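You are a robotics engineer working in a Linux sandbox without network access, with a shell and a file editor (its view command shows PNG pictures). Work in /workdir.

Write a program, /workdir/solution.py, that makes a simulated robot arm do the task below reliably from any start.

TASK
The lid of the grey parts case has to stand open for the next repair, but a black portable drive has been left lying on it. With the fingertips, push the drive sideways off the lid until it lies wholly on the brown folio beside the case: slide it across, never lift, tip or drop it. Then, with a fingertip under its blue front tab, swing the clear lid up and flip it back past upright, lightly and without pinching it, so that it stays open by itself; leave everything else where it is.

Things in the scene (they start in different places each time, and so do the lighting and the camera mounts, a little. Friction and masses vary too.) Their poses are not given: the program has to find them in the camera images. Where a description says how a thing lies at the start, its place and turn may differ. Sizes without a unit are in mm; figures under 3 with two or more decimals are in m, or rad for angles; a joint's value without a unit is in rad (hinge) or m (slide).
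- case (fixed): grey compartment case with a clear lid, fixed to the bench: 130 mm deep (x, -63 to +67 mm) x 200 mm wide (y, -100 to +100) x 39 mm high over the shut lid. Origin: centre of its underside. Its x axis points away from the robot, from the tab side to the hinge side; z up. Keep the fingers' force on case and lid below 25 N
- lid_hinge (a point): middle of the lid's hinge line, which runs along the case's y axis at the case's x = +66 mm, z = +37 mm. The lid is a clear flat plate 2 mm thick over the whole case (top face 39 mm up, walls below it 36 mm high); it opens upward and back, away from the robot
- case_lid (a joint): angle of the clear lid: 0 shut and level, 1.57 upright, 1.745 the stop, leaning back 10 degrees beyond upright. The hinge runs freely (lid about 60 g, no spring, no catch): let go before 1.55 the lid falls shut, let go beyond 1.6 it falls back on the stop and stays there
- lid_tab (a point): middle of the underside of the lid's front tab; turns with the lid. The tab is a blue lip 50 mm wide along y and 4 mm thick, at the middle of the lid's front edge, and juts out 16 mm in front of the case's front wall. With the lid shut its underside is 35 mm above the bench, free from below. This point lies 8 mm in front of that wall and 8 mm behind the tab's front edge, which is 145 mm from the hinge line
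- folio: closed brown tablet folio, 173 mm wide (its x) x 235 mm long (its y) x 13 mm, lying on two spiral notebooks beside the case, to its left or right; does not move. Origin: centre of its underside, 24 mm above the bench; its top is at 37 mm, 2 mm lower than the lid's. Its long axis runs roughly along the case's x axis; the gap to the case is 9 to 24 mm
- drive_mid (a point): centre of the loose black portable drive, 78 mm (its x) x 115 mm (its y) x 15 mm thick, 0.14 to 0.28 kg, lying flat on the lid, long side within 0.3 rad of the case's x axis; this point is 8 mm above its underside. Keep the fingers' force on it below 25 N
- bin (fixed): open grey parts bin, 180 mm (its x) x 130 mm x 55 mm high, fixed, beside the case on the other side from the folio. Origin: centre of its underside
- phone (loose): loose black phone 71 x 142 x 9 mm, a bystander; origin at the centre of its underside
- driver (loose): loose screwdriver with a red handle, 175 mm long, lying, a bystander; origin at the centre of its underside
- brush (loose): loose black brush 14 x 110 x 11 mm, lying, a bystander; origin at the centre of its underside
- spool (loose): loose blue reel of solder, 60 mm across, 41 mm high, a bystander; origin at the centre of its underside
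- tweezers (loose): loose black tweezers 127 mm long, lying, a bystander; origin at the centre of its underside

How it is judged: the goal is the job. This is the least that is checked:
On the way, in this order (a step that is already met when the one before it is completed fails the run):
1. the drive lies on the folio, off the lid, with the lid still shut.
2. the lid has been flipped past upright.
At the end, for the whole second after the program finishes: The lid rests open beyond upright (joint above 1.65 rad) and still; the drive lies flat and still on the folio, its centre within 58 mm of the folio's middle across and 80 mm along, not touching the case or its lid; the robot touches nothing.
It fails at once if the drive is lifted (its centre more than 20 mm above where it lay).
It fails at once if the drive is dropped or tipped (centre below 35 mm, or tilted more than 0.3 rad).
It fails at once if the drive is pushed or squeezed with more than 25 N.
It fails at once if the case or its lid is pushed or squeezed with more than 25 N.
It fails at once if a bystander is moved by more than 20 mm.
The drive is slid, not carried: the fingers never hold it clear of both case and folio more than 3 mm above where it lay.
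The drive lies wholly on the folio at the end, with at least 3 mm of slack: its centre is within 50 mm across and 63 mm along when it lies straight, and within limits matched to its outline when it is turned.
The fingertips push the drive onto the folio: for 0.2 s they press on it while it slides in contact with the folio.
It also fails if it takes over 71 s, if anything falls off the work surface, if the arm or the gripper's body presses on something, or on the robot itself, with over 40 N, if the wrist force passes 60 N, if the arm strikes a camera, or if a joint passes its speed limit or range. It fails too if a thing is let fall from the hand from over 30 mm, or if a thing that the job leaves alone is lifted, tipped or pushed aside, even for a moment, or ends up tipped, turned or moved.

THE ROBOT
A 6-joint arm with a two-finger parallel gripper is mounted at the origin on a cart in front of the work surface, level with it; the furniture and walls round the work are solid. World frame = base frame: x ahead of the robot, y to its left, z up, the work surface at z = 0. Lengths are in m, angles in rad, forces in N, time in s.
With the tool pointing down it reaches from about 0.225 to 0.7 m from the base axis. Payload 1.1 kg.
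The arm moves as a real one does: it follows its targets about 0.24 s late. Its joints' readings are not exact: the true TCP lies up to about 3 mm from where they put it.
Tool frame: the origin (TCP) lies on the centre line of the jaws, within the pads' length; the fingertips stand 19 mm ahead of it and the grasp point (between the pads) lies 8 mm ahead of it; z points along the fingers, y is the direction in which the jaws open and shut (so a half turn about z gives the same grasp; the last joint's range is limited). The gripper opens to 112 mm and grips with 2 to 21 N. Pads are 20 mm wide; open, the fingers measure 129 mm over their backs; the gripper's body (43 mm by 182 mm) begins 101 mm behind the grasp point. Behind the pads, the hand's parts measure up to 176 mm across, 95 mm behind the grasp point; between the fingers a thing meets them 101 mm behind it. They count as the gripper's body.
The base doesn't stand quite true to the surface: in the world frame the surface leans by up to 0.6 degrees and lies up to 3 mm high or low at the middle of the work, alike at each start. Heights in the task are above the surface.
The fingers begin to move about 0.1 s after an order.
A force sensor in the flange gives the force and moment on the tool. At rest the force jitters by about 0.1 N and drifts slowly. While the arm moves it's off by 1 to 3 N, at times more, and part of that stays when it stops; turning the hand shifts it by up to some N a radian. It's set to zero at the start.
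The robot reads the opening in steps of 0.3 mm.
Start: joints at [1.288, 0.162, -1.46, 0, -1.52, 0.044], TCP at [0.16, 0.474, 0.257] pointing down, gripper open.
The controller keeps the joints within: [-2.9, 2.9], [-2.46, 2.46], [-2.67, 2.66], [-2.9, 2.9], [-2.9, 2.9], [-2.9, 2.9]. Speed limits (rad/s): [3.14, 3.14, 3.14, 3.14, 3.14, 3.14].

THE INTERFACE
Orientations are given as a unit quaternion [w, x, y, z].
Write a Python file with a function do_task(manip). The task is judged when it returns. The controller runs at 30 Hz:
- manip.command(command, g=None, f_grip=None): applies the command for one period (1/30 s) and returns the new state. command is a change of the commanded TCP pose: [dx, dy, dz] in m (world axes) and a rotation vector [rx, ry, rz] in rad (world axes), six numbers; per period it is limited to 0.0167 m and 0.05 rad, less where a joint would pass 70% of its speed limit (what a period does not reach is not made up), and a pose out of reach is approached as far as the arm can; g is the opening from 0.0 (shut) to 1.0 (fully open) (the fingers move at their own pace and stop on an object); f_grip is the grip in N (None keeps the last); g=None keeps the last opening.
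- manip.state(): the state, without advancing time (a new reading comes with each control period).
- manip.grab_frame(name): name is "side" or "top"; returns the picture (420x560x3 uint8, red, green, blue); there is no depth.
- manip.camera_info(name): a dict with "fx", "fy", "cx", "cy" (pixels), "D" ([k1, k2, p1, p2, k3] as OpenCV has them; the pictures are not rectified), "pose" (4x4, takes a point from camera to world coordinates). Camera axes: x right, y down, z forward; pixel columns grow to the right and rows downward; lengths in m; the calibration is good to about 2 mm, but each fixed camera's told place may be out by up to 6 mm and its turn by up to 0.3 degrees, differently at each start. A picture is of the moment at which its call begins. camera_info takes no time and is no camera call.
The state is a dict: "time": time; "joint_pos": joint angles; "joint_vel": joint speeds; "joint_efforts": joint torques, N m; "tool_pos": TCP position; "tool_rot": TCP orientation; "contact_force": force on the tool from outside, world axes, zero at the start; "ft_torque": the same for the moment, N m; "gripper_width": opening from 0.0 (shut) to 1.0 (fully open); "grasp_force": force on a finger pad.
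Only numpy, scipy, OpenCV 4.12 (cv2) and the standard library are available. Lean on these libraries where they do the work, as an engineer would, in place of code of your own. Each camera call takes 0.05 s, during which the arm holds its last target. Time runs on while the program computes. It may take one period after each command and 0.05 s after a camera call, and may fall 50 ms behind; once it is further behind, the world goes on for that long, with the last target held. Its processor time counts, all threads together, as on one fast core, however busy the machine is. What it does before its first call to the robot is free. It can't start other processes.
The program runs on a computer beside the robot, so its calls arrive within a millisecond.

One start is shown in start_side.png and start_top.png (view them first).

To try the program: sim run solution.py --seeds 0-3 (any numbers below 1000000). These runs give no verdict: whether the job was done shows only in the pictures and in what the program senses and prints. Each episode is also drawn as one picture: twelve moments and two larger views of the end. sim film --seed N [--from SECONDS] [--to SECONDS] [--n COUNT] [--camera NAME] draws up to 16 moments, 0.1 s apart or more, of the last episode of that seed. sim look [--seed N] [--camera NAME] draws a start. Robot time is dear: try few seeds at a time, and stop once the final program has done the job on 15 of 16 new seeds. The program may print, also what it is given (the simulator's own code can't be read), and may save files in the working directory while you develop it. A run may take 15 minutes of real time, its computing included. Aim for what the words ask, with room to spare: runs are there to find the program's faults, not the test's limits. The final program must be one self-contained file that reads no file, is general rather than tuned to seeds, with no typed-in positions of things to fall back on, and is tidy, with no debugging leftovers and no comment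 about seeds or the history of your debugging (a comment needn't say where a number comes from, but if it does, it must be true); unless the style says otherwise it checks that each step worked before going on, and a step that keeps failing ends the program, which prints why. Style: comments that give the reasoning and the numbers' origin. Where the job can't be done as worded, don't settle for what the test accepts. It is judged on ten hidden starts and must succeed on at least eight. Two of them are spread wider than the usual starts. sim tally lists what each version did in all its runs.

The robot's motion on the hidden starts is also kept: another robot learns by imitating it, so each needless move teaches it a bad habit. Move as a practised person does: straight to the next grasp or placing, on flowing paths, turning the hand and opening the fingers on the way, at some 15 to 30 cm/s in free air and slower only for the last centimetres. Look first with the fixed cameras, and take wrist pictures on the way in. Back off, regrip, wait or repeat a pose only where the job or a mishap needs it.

View /workdir/start_side.png

View /workdir/start_top.png

```bash
cd /workdir; ls -la; sim --help; sim run --help; sim look --help; sim film --help; nproc; python3 -c "import cv2,scipy;print(cv2.__version__)"
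```

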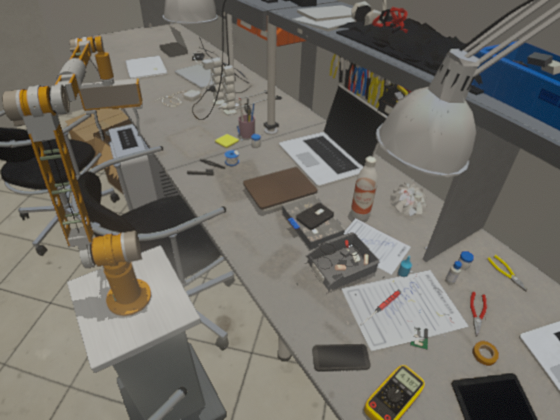

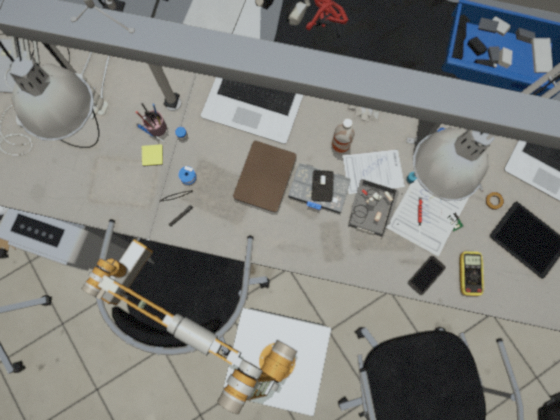

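```text
total 688
drwxr-xr-x  3 agent agent   4096 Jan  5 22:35 .
drwxr-xr-x 23 root  root    4096 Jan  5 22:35 ..
drwxr-xr-x  2 agent agent   4096 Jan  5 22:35 pics
-rw-r--r--  1 agent agent 324826 Jan  1  1970 start_side.png
-rw-r--r--  1 agent agent 363167 Jan  1  1970 start_top.png
usage: sim [-h] {run,look,film,tally} ...

positional arguments:
  {run,look,film,tally}

options:
  -h, --help            show this help message and exit
usage: sim run [-h] [--seeds SEEDS] [--film] program

positional arguments:
  program

options:
  -h, --help     show this help message and exit
  --seeds SEEDS
  --film
usage: sim look [-h] [--seed SEED] [--camera CAMERA]

options:
  -h, --help       show this help message and exit
  --seed SEED
  --camera CAMERA
usage: sim film [-h] [--seed SEED] [--from START] [--to STOP] [--n N]
                [--camera CAMERA]

options:
  -h, --help       show this help message and exit
  --seed SEED
  --from START
  --to STOP
  --n N
  --camera CAMERA
4
4.12.0
```

```bash
cd /workdir; mkdir -p data; cat > grab.py <<'E'
import numpy as np, pickle, time
def do_task(m):
    d={n:(m.grab_frame(n),m.camera_info(n)) for n in('top','side')}
    d['top2']=m.grab_frame('top')
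    d['s']=m.state()
    print(d['s']); print(d['top'][1],d['side'][1])
    pickle.dump(d,open('data/g_%d.pkl'%(time.time()*1000),'wb'))
E
time sim run grab.py --seeds 0; time sim look --seed 1; sim look --seed 2 --camera top; ls -la data pics; sim tally
```

```text
seed 0: ran (1.45 s)
  peaks (forces smoothed over 0.04 s; joint_speed as a share of its limit): {'wrist_N': 0.03, 'joint_speed': 0.0}
  printed:
    {'time': 0.15, 'joint_pos': array([ 1.29034855,  0.16148401, -1.45992963,  0.00291461, -1.52026512,
            0.04385665]), 'joint_vel': array([-2.92451155e-04, -2.74098877e-04, -7.47298663e-04,  4.70026059e-04,
           -1.99667213e-05, -2.47464231e-04]), 'joint_efforts': array([-2.58528452e-02, -1.19898370e+01,  9.02404580e+00, -4.45105031e-01,
           -1.36272549e-01,  7.45706943e-03]), 'tool_pos': array([0.15849858, 0.47415215, 0.25735303]), 'tool_rot': array([-0.00111678,  0.8120303 ,  0.58361347, -0.00093432]), 'contact_force': array([ 0.01702646,  0.06366384, -0.04578263]), 'ft_torque': array([-0.00183676,  0.00881061, -0.01074454]), 'grasp_force': 0.0, 'gripper_width': 0.9992652329749103}
    {'fx': 521.6778788788218, 'fy': 521.6778788788218, 'cx': 280.2956399355488, 'cy': 203.42004373591803, 'D': array([-0.04004795,  0.        ,  0.        ,  0.        ,  0.        ]), 'pose': array([[ 0.19642505, -0.9525402 ,  0.23256047,  0.12699217],
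           [-0.98051316, -0.19001153,  0.04989552,  0.01466196],
           [-0.00333831, -0.23782933, -0.97130122,  1.83860084],
           [ 0.        ,  0.        ,  0.        ,  1.        ]])} {'fx': 390.00681239390616, 'fy': 390.00681239390616, 'cx': 275.8328262515835, 'cy': 204.71258258510306, 'D': array([-0.09406782,  0.        ,  0.        ,  0.        ,  0.        ]), 'pose': array([[ 0.81747497, -0.38278086,  0.43036437, -0.03029778],
           [-0.57551045, -0.51320742,  0.6367149 , -0.7553017 ],
           [-0.0228561 , -0.76817768, -0.63982861,  0.89932141],
           [ 0.        ,  0.        ,  0.        ,  1.        ]])}
1 run
picture: /workdir/pics/look_1.png
picture: /workdir/pics/look_2.png
data:
total 2080
drwxr-xr-x 2 agent agent    4096 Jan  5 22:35 .
drwxr-xr-x 4 agent agent    4096 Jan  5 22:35 ..
-rw-r--r-- 1 agent agent 2118329 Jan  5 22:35 g_1799188527506.pkl

pics:
total 696
drwxr-xr-x 2 agent agent   4096 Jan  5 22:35 .
drwxr-xr-x 4 agent agent   4096 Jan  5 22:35 ..
-rw-r--r-- 1 agent agent 337096 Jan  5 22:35 look_1.png
-rw-r--r-- 1 agent agent 362003 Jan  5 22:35 look_2.png
version 1, grab.py: 1 runs, on seeds 0; peak wrist force 0 N, highest fall 0 mm, largest shift of a thing to be left alone 0 mm
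The program as it stands hasn't run.

real	0m4.437s
user	0m0.014s
sys	0m0.009s

real	0m1.829s
user	0m0.022s
sys	0m0.000s
```

```bash
cd /workdir; mv data/g_*.pkl data/s0.pkl; sed -i '/print/d' grab.py; for s in $(seq 1 15); do sim run grab.py --seeds $s >/dev/null; mv data/g_*.pkl data/s$s.pkl; done
cat > util.py <<'E'
import numpy as np,cv2,pickle
def load(s): return pickle.load(open(f'data/s{s}.pkl','rb'))
def proj(c,P):
    T=c['pose'];q=(P-T[:3,3])@T[:3,:3];x=q[...,:2]/q[...,2:];r2=(x*x).sum(-1,keepdims=True)
    return x*(1+c['D'][0]*r2)*[c['fx'],c['fy']]+[c['cx'],c['cy']]
def ortho(im,c,z,x0=.25,x1=.8,y0=-.45,y1=.45,r=.001):
    X,Y=np.meshgrid(np.arange(x1,x0,-r),np.arange(y1,y0,-r),indexing='ij')
    u=proj(c,np.dstack([X,Y,X*0+z])).astype('f4')
    return cv2.remap(im,u[...,0],u[...,1],cv2.INTER_CUBIC)
def save(n,im): cv2.imwrite(n,im[...,::-1])
E
python3 -c "
from util import *
d=load(0)
save('a.png',np.vstack([ortho(*d[n],.039,r=.0007) for n in('top','side')]))
o=[ortho(*load(s)['top'],.039,r=.002) for s in range(16)]
save('b.png',np.vstack([np.hstack(o[i:i+4]) for i in range(0,16,4)]))
o=[ortho(*load(s)['side'],.039,r=.002) for s in range(16)]
save('c.png',np.vstack([np.hstack(o[i:i+4]) for i in range(0,16,4)]))
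for s in range(6):
  d=load(s);print(d['top'][1]['pose'][:3,3],d['side'][1]['pose'][:3,3],d['top'][1]['fx'],np.std(d['top'][0]*1.-d['top2']))
"
```

View /workdir/a.png

View /workdir/b.png

View /workdir/c.png

```text
[0.12699217 0.01466196 1.83860084] [-0.03029778 -0.7553017   0.89932141] 521.6778788788218 2.2939497945924354
[0.12676012 0.00398989 1.83407358] [-0.01267283 -0.75040549  0.92251194] 521.6778788788218 2.3495367719692757
[ 0.11308511 -0.00365338  1.86293655] [-0.00760282 -0.75543787  0.91756895] 521.6778788788218 2.348709655202738
[ 0.12832605 -0.00405853  1.85782372] [-0.03065625 -0.75788108  0.91429776] 521.6778788788218 2.321255278843629
[0.12894393 0.00221063 1.83065995] [-0.02365465 -0.74913745  0.92309944] 521.6778788788218 2.4378785632085527
[0.10341826 0.00227166 1.86071563] [-0.00174301 -0.76054129  0.90833025] 521.6778788788218 2.501317621674864
```

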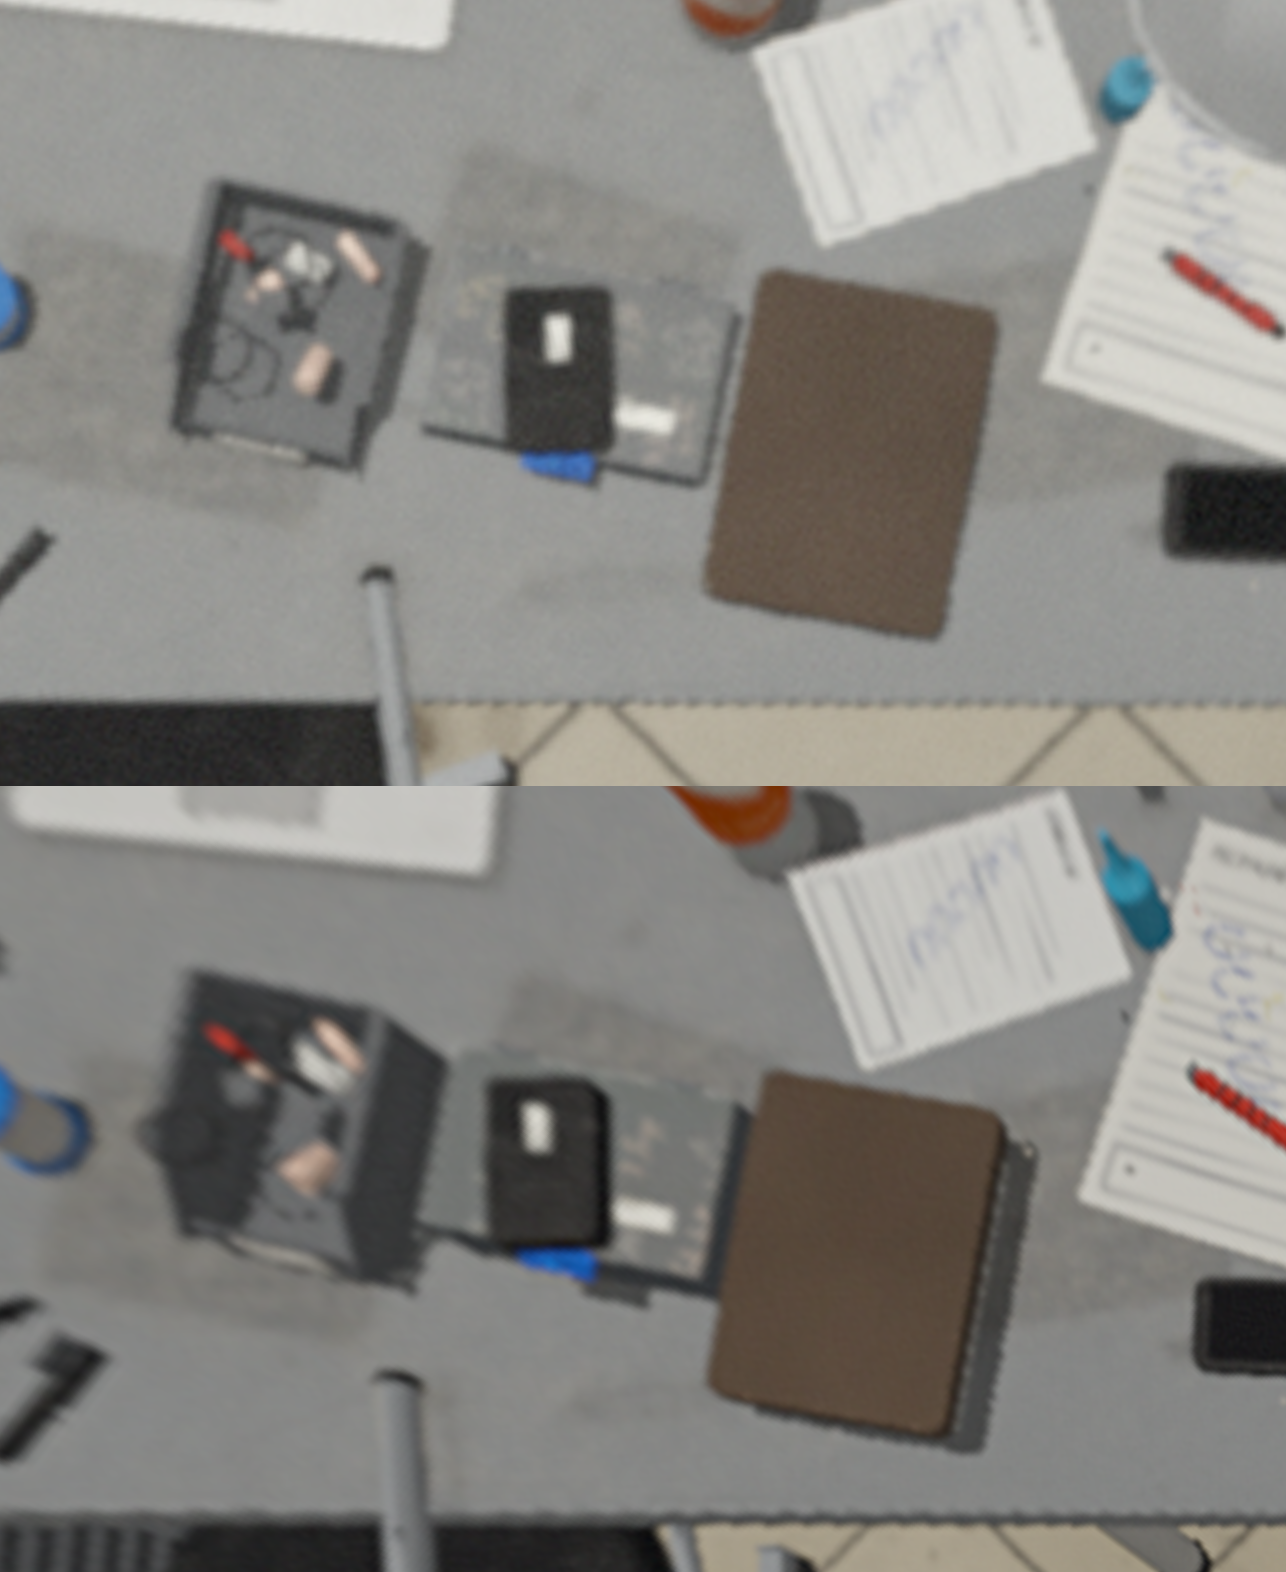

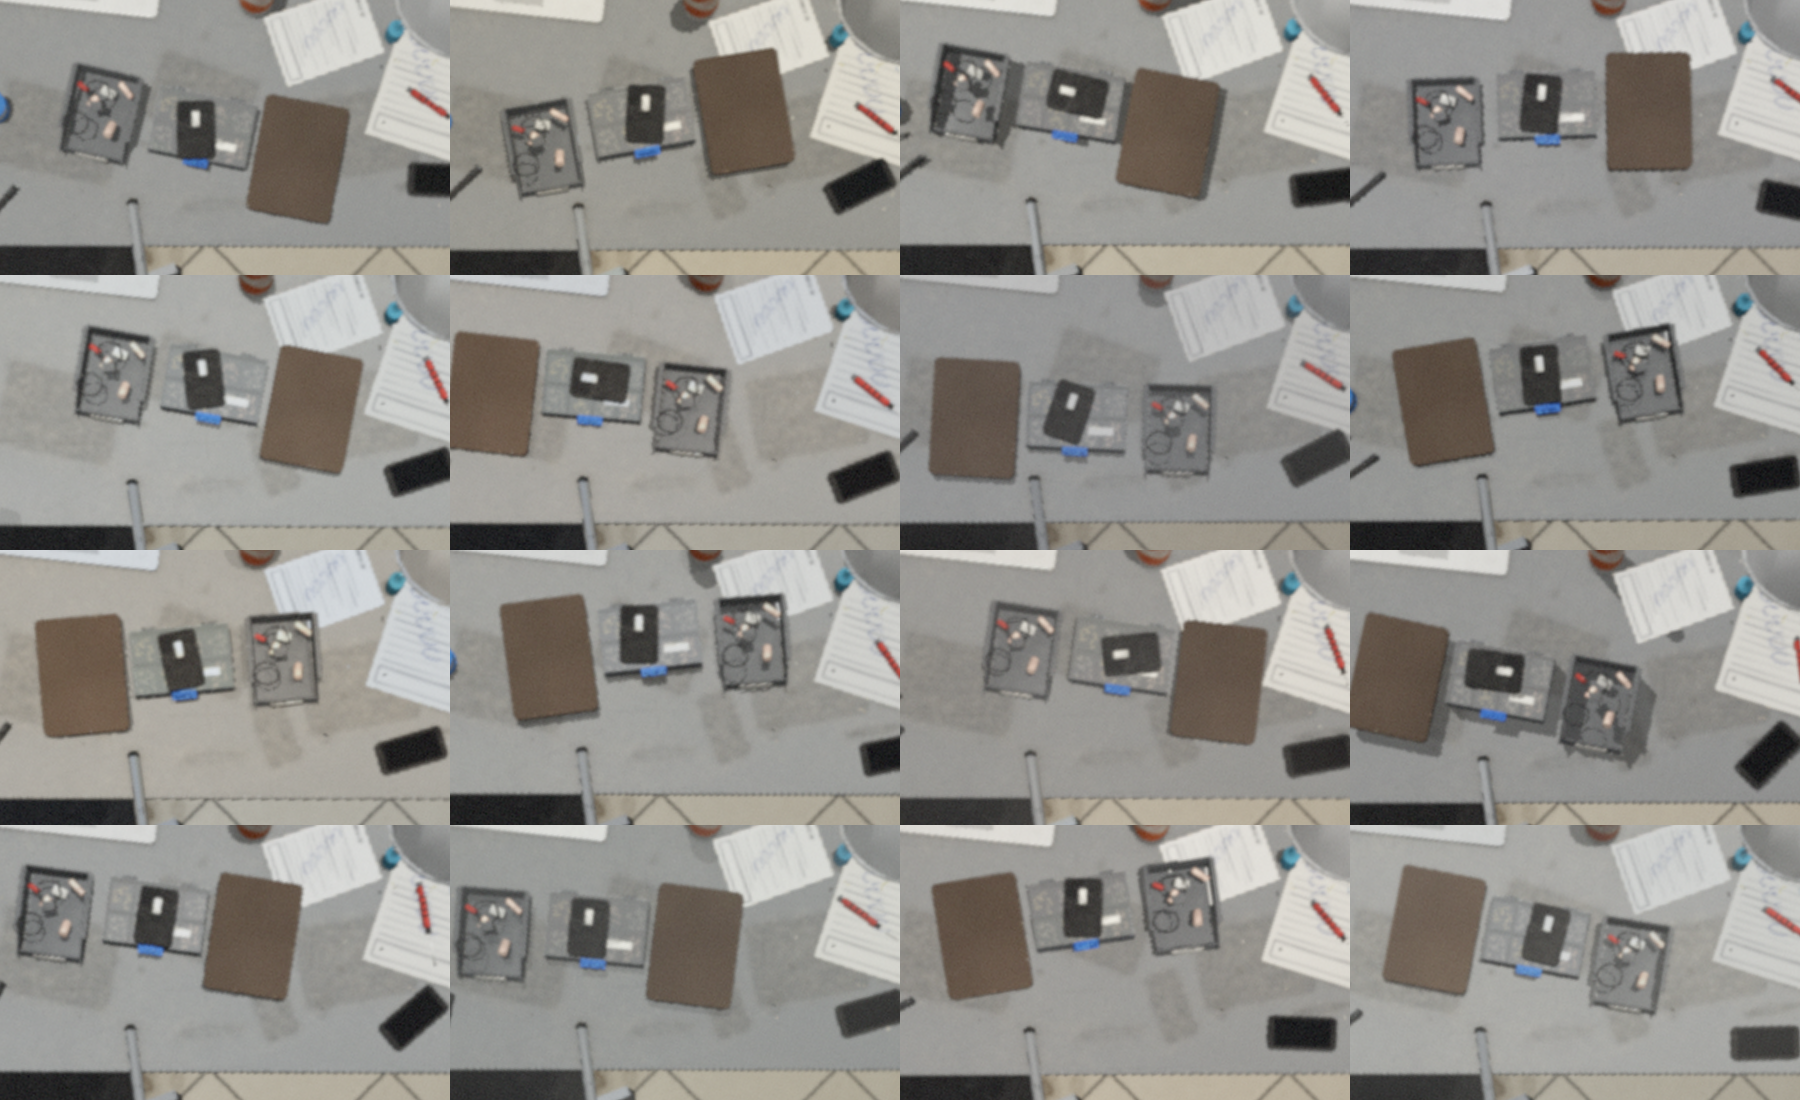

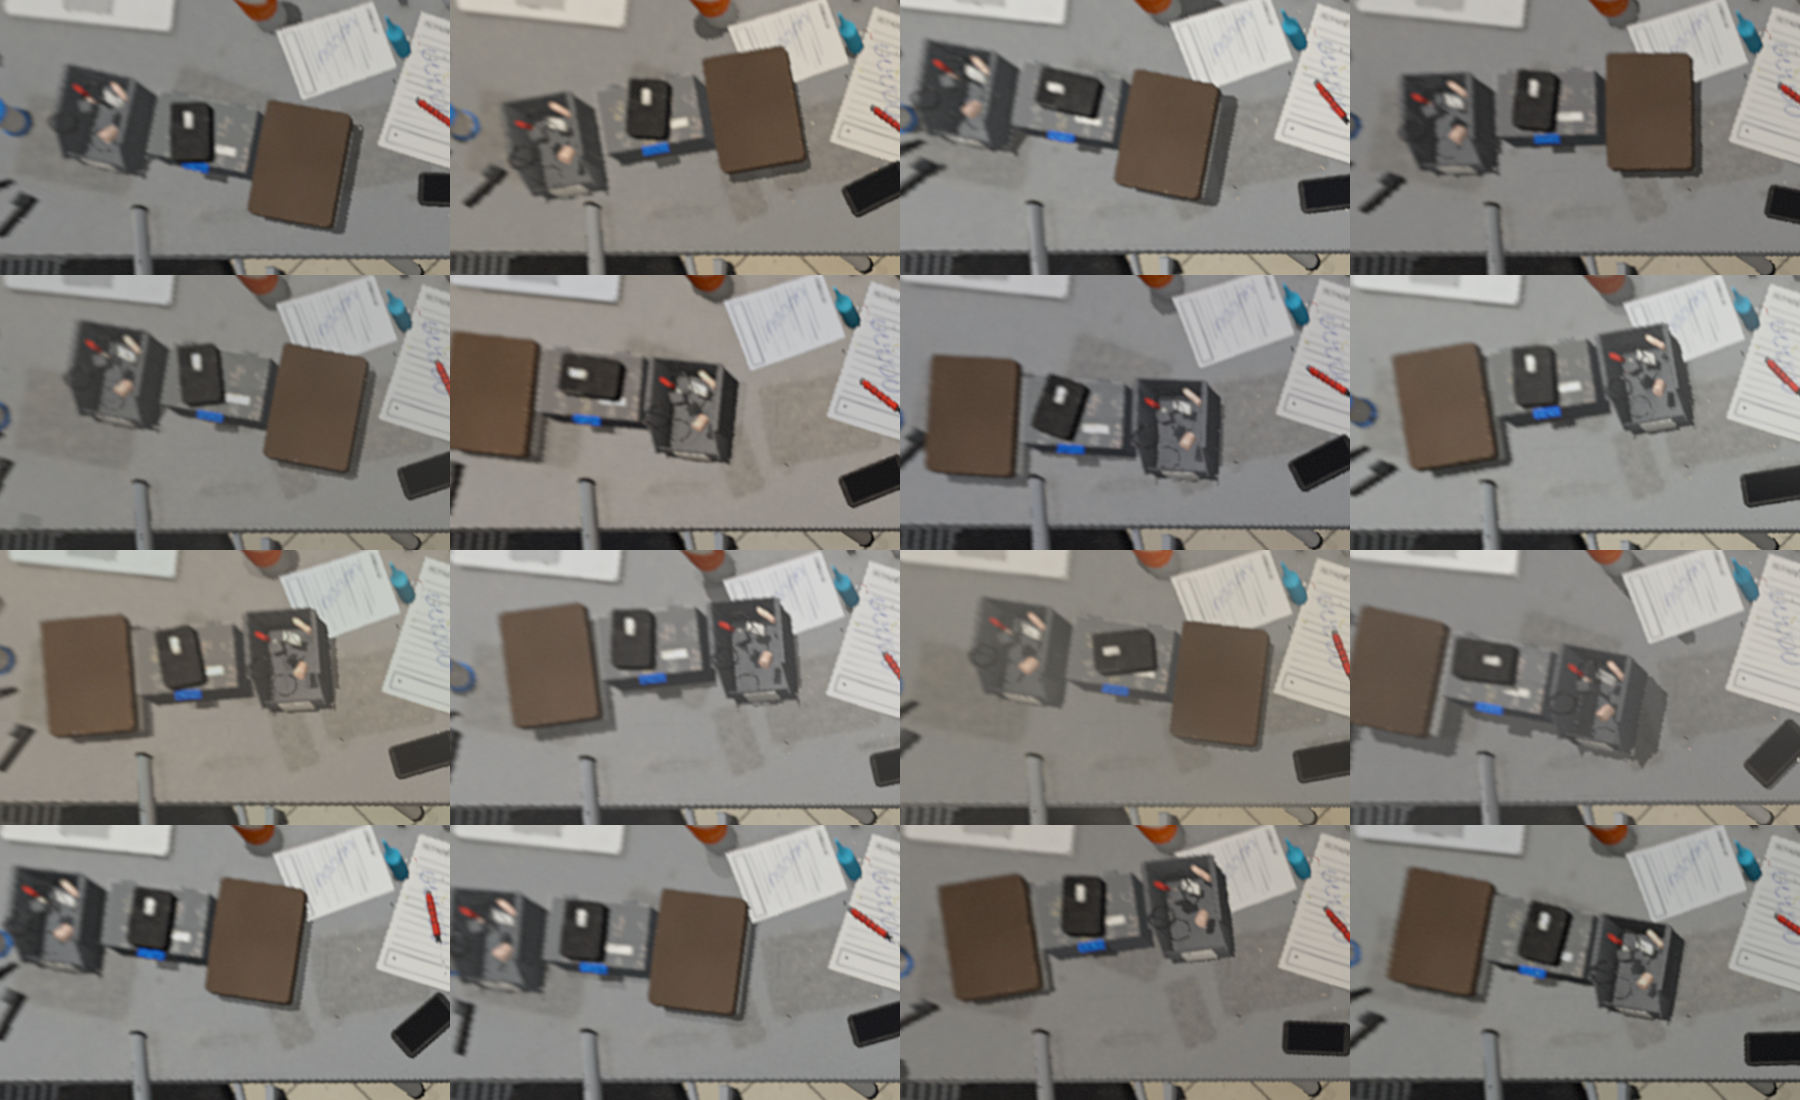

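```bash
cd /workdir; cat > vis.py <<'E'
from collections import namedtuple

import cv2
import numpy as np
from scipy.interpolate import BPoly, CubicHermiteSpline
from scipy.optimize import least_squares
from scipy.spatial.transform import Rotation, Slerp

# ---- Sizes from the task description (m, rad) --------------------------------
Box = namedtuple("Box", "length width bottom top")  # heights above the bench
FOLIO = Box(0.235, 0.173, 0.024, 0.037)
DRIVE_ON_LID = Box(0.115, 0.078, 0.039, 0.054)
DRIVE_ON_FOLIO = Box(0.115, 0.078, 0.037, 0.052)
LID_TOP = 0.039
CASE_HALF_WIDTH = 0.100
CASE_FRONT = -0.063             # front wall, along the case's x axis
HINGE_X, HINGE_Z = 0.066, 0.037
TAB_JUT, TAB_WIDTH, TAB_UNDERSIDE = 0.016, 0.050, 0.035
TAB_RADIUS = 0.137              # hinge line to the middle of the tab
LID_STOP = 1.745


class StepFailed(Exception):
    """A step cannot be completed; the message says why."""


def heading(yaw):
    return np.array([np.cos(yaw), np.sin(yaw)])


def axes(yaw):
    """Rows: the x and y axes of a level frame turned by yaw."""
    return np.array([heading(yaw), heading(yaw + np.pi / 2)])


def to_world(pose, points):
    """Points given in the frame pose = (x, y, yaw), in world x and y."""
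    return pose[:2] + np.asarray(points) @ axes(pose[2])


def to_local(pose, points):
    return (np.asarray(points) - pose[:2]) @ axes(pose[2]).T


def wrap(angle, period):
    return (angle + period / 2) % period - period / 2


def at_height(xy, z):
    return np.insert(np.asarray(xy, float), 2, z, axis=-1)


# ---- Seeing ------------------------------------------------------------------
class View:
    """One picture, read at world points rather than at pixels."""

    def __init__(self, manip, name):
        self.image = manip.grab_frame(name).astype(np.float32)
        self.info = manip.camera_info(name)
        self.eye = np.asarray(self.info["pose"])[:3, 3]

    def colours(self, points):
        """Colours seen at an (n, m, 3) array of world points."""
        c = self.info
        p = (points - self.eye) @ np.asarray(c["pose"])[:3, :3]
        x, y = p[..., 0] / p[..., 2], p[..., 1] / p[..., 2]
        # OpenCV's lens model, written out: cv2.projectPoints also builds a
        # Jacobian for each point, which is too slow for a whole map.
        k1, k2, p1, p2, k3 = c["D"]
        r2 = x * x + y * y
        radial = 1 + r2 * (k1 + r2 * (k2 + r2 * k3))
        u = c["cx"] + c["fx"] * (x * radial + 2 * p1 * x * y + p2 * (r2 + 2 * x * x))
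        v = c["cy"] + c["fy"] * (y * radial + 2 * p2 * x * y + p1 * (r2 + 2 * y * y))
        return cv2.remap(self.image, np.float32(u), np.float32(v), cv2.INTER_CUBIC)


def brownness(rgb):
    return (rgb[..., 0] - rgb[..., 2]) / (rgb[..., 0] + rgb[..., 2] + 20)


def blueness(rgb):
    return rgb[..., 2] - np.maximum(rgb[..., 0], rgb[..., 1])


def darkness(rgb):
    return -rgb.mean(axis=-1)


def grid(pose, x_range, y_range, cell):
    xs, ys = np.arange(*x_range, cell), np.arange(*y_range, cell)
    return to_world(pose, np.dstack(np.meshgrid(xs, ys, indexing="ij")))


def patches(mask, xy, speck):
    """Yield (pose, length, width, fill) of the rectangle round each patch of a mask."""
    kernel = cv2.getStructuringElement(cv2.MORPH_ELLIPSE, (speck, speck))
    mask = cv2.morphologyEx(np.uint8(mask), cv2.MORPH_OPEN, kernel)
    for contour in cv2.findContours(mask, cv2.RETR_EXTERNAL, cv2.CHAIN_APPROX_SIMPLE)[0]:
        outline = np.float32(xy[contour[:, 0, 1], contour[:, 0, 0]])
        centre, (a, b), degrees = cv2.minAreaRect(outline)
        if a * b > 0:
            yaw = wrap(np.radians(degrees + 90 * (b > a)), np.pi)
            yield np.array([*centre, yaw]), max(a, b), min(a, b), cv2.contourArea(outline) / (a * b)


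def best_patch(score, levels, xy, box):
    best, least = None, 0.45
    for level in levels:
        for pose, length, width, fill in patches(score > level, xy, 9):
            misfit = abs(length / box.length - 1) + abs(width / box.width - 1) + 1 - fill
            if misfit < least:
                best, least = pose, misfit
    return best


def fit_outline(view, box, pose, feature):
    half = np.array([box.length, box.width]) / 2
    offsets = np.linspace(-0.010, 0.010, 41)
    points, normals = [], []
    for normal in np.array([[1, 0], [-1, 0], [0, 1], [0, -1]]):
        side = normal * half + np.outer(np.linspace(-0.7, 0.7, 15), normal[::-1] * half)
        scans = to_world(pose, side[:, None] + np.outer(offsets, normal))
        faces_camera = to_local(pose, view.eye[:2]) @ normal > half @ abs(normal)
        profile = feature(view.colours(at_height(scans, box.bottom if faces_camera else box.top)))
        slope = np.gradient(cv2.GaussianBlur(profile, (0, 0), 2, sigmaY=1), axis=1)
        points.extend(scans[np.arange(len(side)), slope.argmin(axis=1)])
        normals.extend([normal] * len(side))
    points, normals = np.array(points), np.array(normals)

    def misfit(p):
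        return (to_local(p, points) * normals).sum(axis=1) - abs(normals) @ half - p[3]

    r = least_squares(misfit, [*pose, 0], loss="soft_l1", f_scale=0.001, x_scale=[1,1,15,1], xtol=1e-4)
    global DBG; DBG=(r.x[3]*1e3, np.median(abs(r.fun))*1e3)
    return r.x[:3]


def find_folio(view):
    xy = grid(np.zeros(3), (0.2, 0.85), (-0.65, 0.65), 0.004)
    score = cv2.blur(brownness(view.colours(at_height(xy, FOLIO.top))), (3, 3))
    pose = best_patch(score, np.median(score) + np.array([0.04, 0.07, 0.10, 0.14]), xy, FOLIO)
    return None if pose is None else fit_outline(view, FOLIO, pose, brownness)


def find_drive(view, support, box):
    xy = grid(support, (-0.14, 0.14), (-0.14, 0.14), 0.002)
    red = lambda rgb: -rgb[..., 0]
    score = cv2.blur(red(view.colours(at_height(xy, (box.bottom + box.top) / 2))), (3, 3))
    pose = best_patch(score, np.percentile(score, 96) - np.array([10, 18, 28, 40]), xy, box)
    return None if pose is None else fit_outline(view, box, pose, red)


def find_case(view, folio):
    xy = grid(folio, (-0.22, 0.08), (-0.28, 0.28), 0.002)
    score = blueness(view.colours(at_height(xy, HINGE_Z)))
    score -= np.median(score)
    score[abs(to_local(folio, xy)[..., 1]) < 0.13] = 0
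    tabs = [(abs(length - TAB_WIDTH) + abs(width - TAB_JUT), pose) for pose, length, width, _ in patches(score > 25, xy, 3)]
    tabs = [t for t in tabs if t[0] < 0.03]
    if not tabs:
        return None
    tab = min(tabs, key=lambda t: t[0])[1]
    near = np.linalg.norm(xy - tab[:2], axis=-1) < 0.04
    weight = np.clip(score[near] / score[near].max() - 0.3, 0, 0.4)
    middle = np.average(xy[near], axis=0, weights=weight)
    def sharpness(yaw):
        strip = grid(np.array([*middle, yaw]), (-0.008, 0.022), (-0.09, 0.09), 0.001)
        strip = strip[:, np.r_[:58, -58:0]]
        return np.diff(view.colours(at_height(strip, HINGE_Z)).mean(axis=(1, 2))).max()
    yaw = max(folio[2] + np.arange(-0.25, 0.25, 0.01), key=sharpness)
    strip = grid(np.array([*middle, yaw]), (-0.020, 0.020), (-0.018, 0.018), 0.0005)
    slope = np.gradient(blueness(view.colours(at_height(strip, HINGE_Z))).mean(axis=1))
    global DBG; DBG=(slope.argmax()*.5-20,slope.argmin()*.5-20,score[near].max())
    front = strip[slope.argmax()].mean(axis=0)
    return np.array([*(front + (TAB_JUT - CASE_FRONT) * heading(yaw)), yaw])
E
cat > tv.py <<'E'
from util import *
import vis,time,sys
from vis import *
np.set_printoptions(precision=1,suppress=True,linewidth=200,floatmode='fixed',sign=' ')
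class M:
    def __init__(s,d): s.d=d
    def grab_frame(s,n): return s.d[n][0]
    def camera_info(s,n): return s.d[n][1]
for s in range(16):
    m=M(load(s))
    for n in('top','side'):
        t=time.process_time()
        v=View(m,n);f=find_folio(v);a=vis.DBG;c=find_case(v,f);b=vis.DBG;d=find_drive(v,c,DRIVE_ON_LID);e=vis.DBG
        rel=lambda p:None if p is None else np.r_[to_local(c,p[:2]),p[2]-c[2]]*1e3
        print(s,n[:3],c*1e3,rel(f),rel(d),np.r_[a,b,e],'%.2f'%(time.process_time()-t))
E
python3 tv.py
```

```text
0 top [ 544.4   43.7 -196.0] [ -22.4 -197.2   10.0] [-12.9  12.1 171.8] [-2.3  0.2 -9.0  8.5 76.4  1.1  2.6] 0.04
0 sid [ 536.9   44.6 -199.7] [ -22.8 -195.6   20.0] None [-3.3  0.4 -9.0  9.5 91.5 -9.0  9.5 91.5] 0.03
1 top [ 565.8   66.4  162.2] [ -20.2 -202.7   10.0] [   3.2   -7.4 -207.8] [ -3.0   0.7 -10.0  11.0  80.0  -1.3   0.5] 0.03
1 sid [ 570.3   52.6  173.2] [ -21.3 -204.4   -0.0] [   4.9   -7.9 -231.0] [ -3.9   1.3 -11.0  12.0  97.4  -2.8   0.3] 0.03
2 top [ 597.2  109.3 -168.1] [ -27.9 -202.1  -20.0] [  14.9  -11.8 1503.6] [ -1.8   0.9 -10.0   9.5  78.3  -0.7   0.4] 0.03
2 sid [ 596.6  118.9 -166.5] [ -28.5 -202.2  -20.0] [  15.0  -12.5 1526.4] [ -2.3   0.4 -10.0   9.5  93.3  -1.6   0.4] 0.03
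3 top [ 590.3   56.9   30.8] [ -17.3 -203.7  -20.0] [   1.0   11.4 -138.3] [ -3.1   0.3 -11.0  10.5  68.7  -1.2   0.2] 0.02
3 sid [ 592.6   60.4   35.9] [ -19.8 -203.2  -30.0] None [ -3.3   0.6 -10.5  11.5  89.8 -10.5  11.5  89.8] 0.02
4 top [ 583.5   22.4 -173.9] [ -15.7 -200.7  -20.0] [   3.1   21.5  270.7] [ -3.5   0.3 -10.0   9.0  73.9  -1.2   0.4] 0.03
4 sid [ 587.7   20.4 -172.3] [ -14.6 -201.2  -20.0] [   3.5   21.6  265.8] [ -3.7   0.8 -10.0   9.0  83.5  -2.2   0.3] 0.03
5 top [579.2 165.5 -84.6] [-32.0 202.1 -30.0] [   9.7  -14.5 1524.5] [ -3.2   0.2 -10.5   9.0  80.6  -1.1   0.3] 0.02
5 sid [580.6 172.1 -91.7] [-34.9 204.9 -20.0] [  11.3  -12.7 1530.5] [ -3.2   0.4 -10.5  11.5 104.2  -1.9   0.5] 0.02
6 top [517.6  98.1 -42.2] [-10.6 204.3 -20.0] [   6.7   14.3 -275.4] [ -2.2   0.2 -10.0   9.0  64.8  -0.6   0.3] 0.02
6 sid [ 606.9  441.4 -231.3] [ -53.2 -144.8  160.0] None [-3.6  0.4 13.5 19.5 42.2 13.5 19.5 42.2] 0.02
7 top [ 602.4   65.4  151.0] [-23.5 206.3  20.0] [ -12.7    5.0 -153.2] [ -2.3   0.4 -10.5  11.0  81.5   2.9   4.3] 0.03
7 sid [ 593.0   68.4  147.6] [-22.9 204.9  20.0] None [ -3.9   0.4 -12.5  12.5  98.4 -12.5  12.5  98.4] 0.02
8 top [ 579.7   87.9   84.9] [-11.9 201.0  -0.0] [-12.5  -1.0 227.5] [ -2.4   0.3 -11.0  11.5  80.6   3.3   4.2] 0.03
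8 sid [ 578.9   82.1   83.9] [-10.3 199.2  -0.0] None [ -4.5   0.3 -12.5  12.0  91.1 -12.5  12.0  91.1] 0.02
9 top [ 627.7   50.4  103.8] [-19.3 206.2  30.0] [   4.0   21.6 -105.4] [ -2.6   0.4 -10.0   9.5  67.6  -1.4   0.2] 0.03
9 sid [ 639.6  411.0 -114.0] [ -49.5 -160.6  250.0] None [-4.5  0.3  4.0 18.5 50.4  4.0 18.5 50.4] 0.02
10 top [ 590.8    6.2 -144.9] [ -25.1 -198.7   30.0] [    2.1   -17.8 -1324.2] [ -3.0   0.4 -10.0   9.5  72.0  -0.9   0.4] 0.03
10 sid [ 590.0   11.8 -138.6] [ -25.4 -200.6   20.0] [    2.8   -17.5 -1321.9] [ -3.1   0.9 -10.5  10.0  79.1  -1.6   0.6] 0.02
11 top [ 539.4  151.6 -183.3] [-30.6 205.3 -30.0] [   15.3    12.3  1622.4] [-2.5  0.3 -9.5  9.5 82.1 -1.3  0.3] 0.02
11 sid [ 494.6  525.6 -355.0] [ 115.9 -121.1  140.0] None [-3.0  1.0  4.5 16.0 41.7  4.5 16.0 41.7] 0.02
12 top [ 619.9  140.6 -135.9] [ -14.2 -199.7  -20.0] [ -6.5  -3.7 -17.8] [ -2.8   0.4 -10.5  10.0  73.9  -0.8   0.7] 0.03
12 sid [ 612.4  141.6 -130.0] [ -13.8 -199.4  -20.0] [-29.3  -3.3 -14.1] [ -3.2   0.8 -10.5  11.0 100.7  -4.5   1.2] 0.03
13 top [592.5 158.9 -95.3] [ -13.9 -200.0  -30.0] [ -9.5  13.5 -48.4] [ -2.3   0.3 -10.5  11.0  69.4   2.0   3.1] 0.03
13 sid [ 583.3  159.0 -101.2] [ -13.1 -199.5  -20.0] None [ -2.8   0.7 -11.0  10.5  92.8 -11.0  10.5  92.8] 0.02
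14 top [ 628.2   88.2  148.6] [-18.0 204.5  10.0] [   3.9   -4.6 -175.1] [ -3.2   0.3 -11.5  10.0  79.4  -1.1   0.4] 0.03
14 sid [ 626.5   79.0  144.6] [-19.8 202.8  10.0] [   4.7   -3.9 -175.1] [ -4.3   0.3 -11.5  12.5  89.6  -2.7   0.3] 0.03
15 top [ 577.4   81.3 -182.4] [-21.4 201.6 -10.0] [  5.5 -21.7 -73.1] [ -2.7   0.3 -10.0  10.0  65.4  -0.9   0.3] 0.03
15 sid [ 576.4   75.0 -184.1] [-22.9 198.8 -10.0] [  5.0 -20.3 -73.7] [ -4.2   0.5 -10.0   9.5  97.6  -2.5   0.6] 0.03
```

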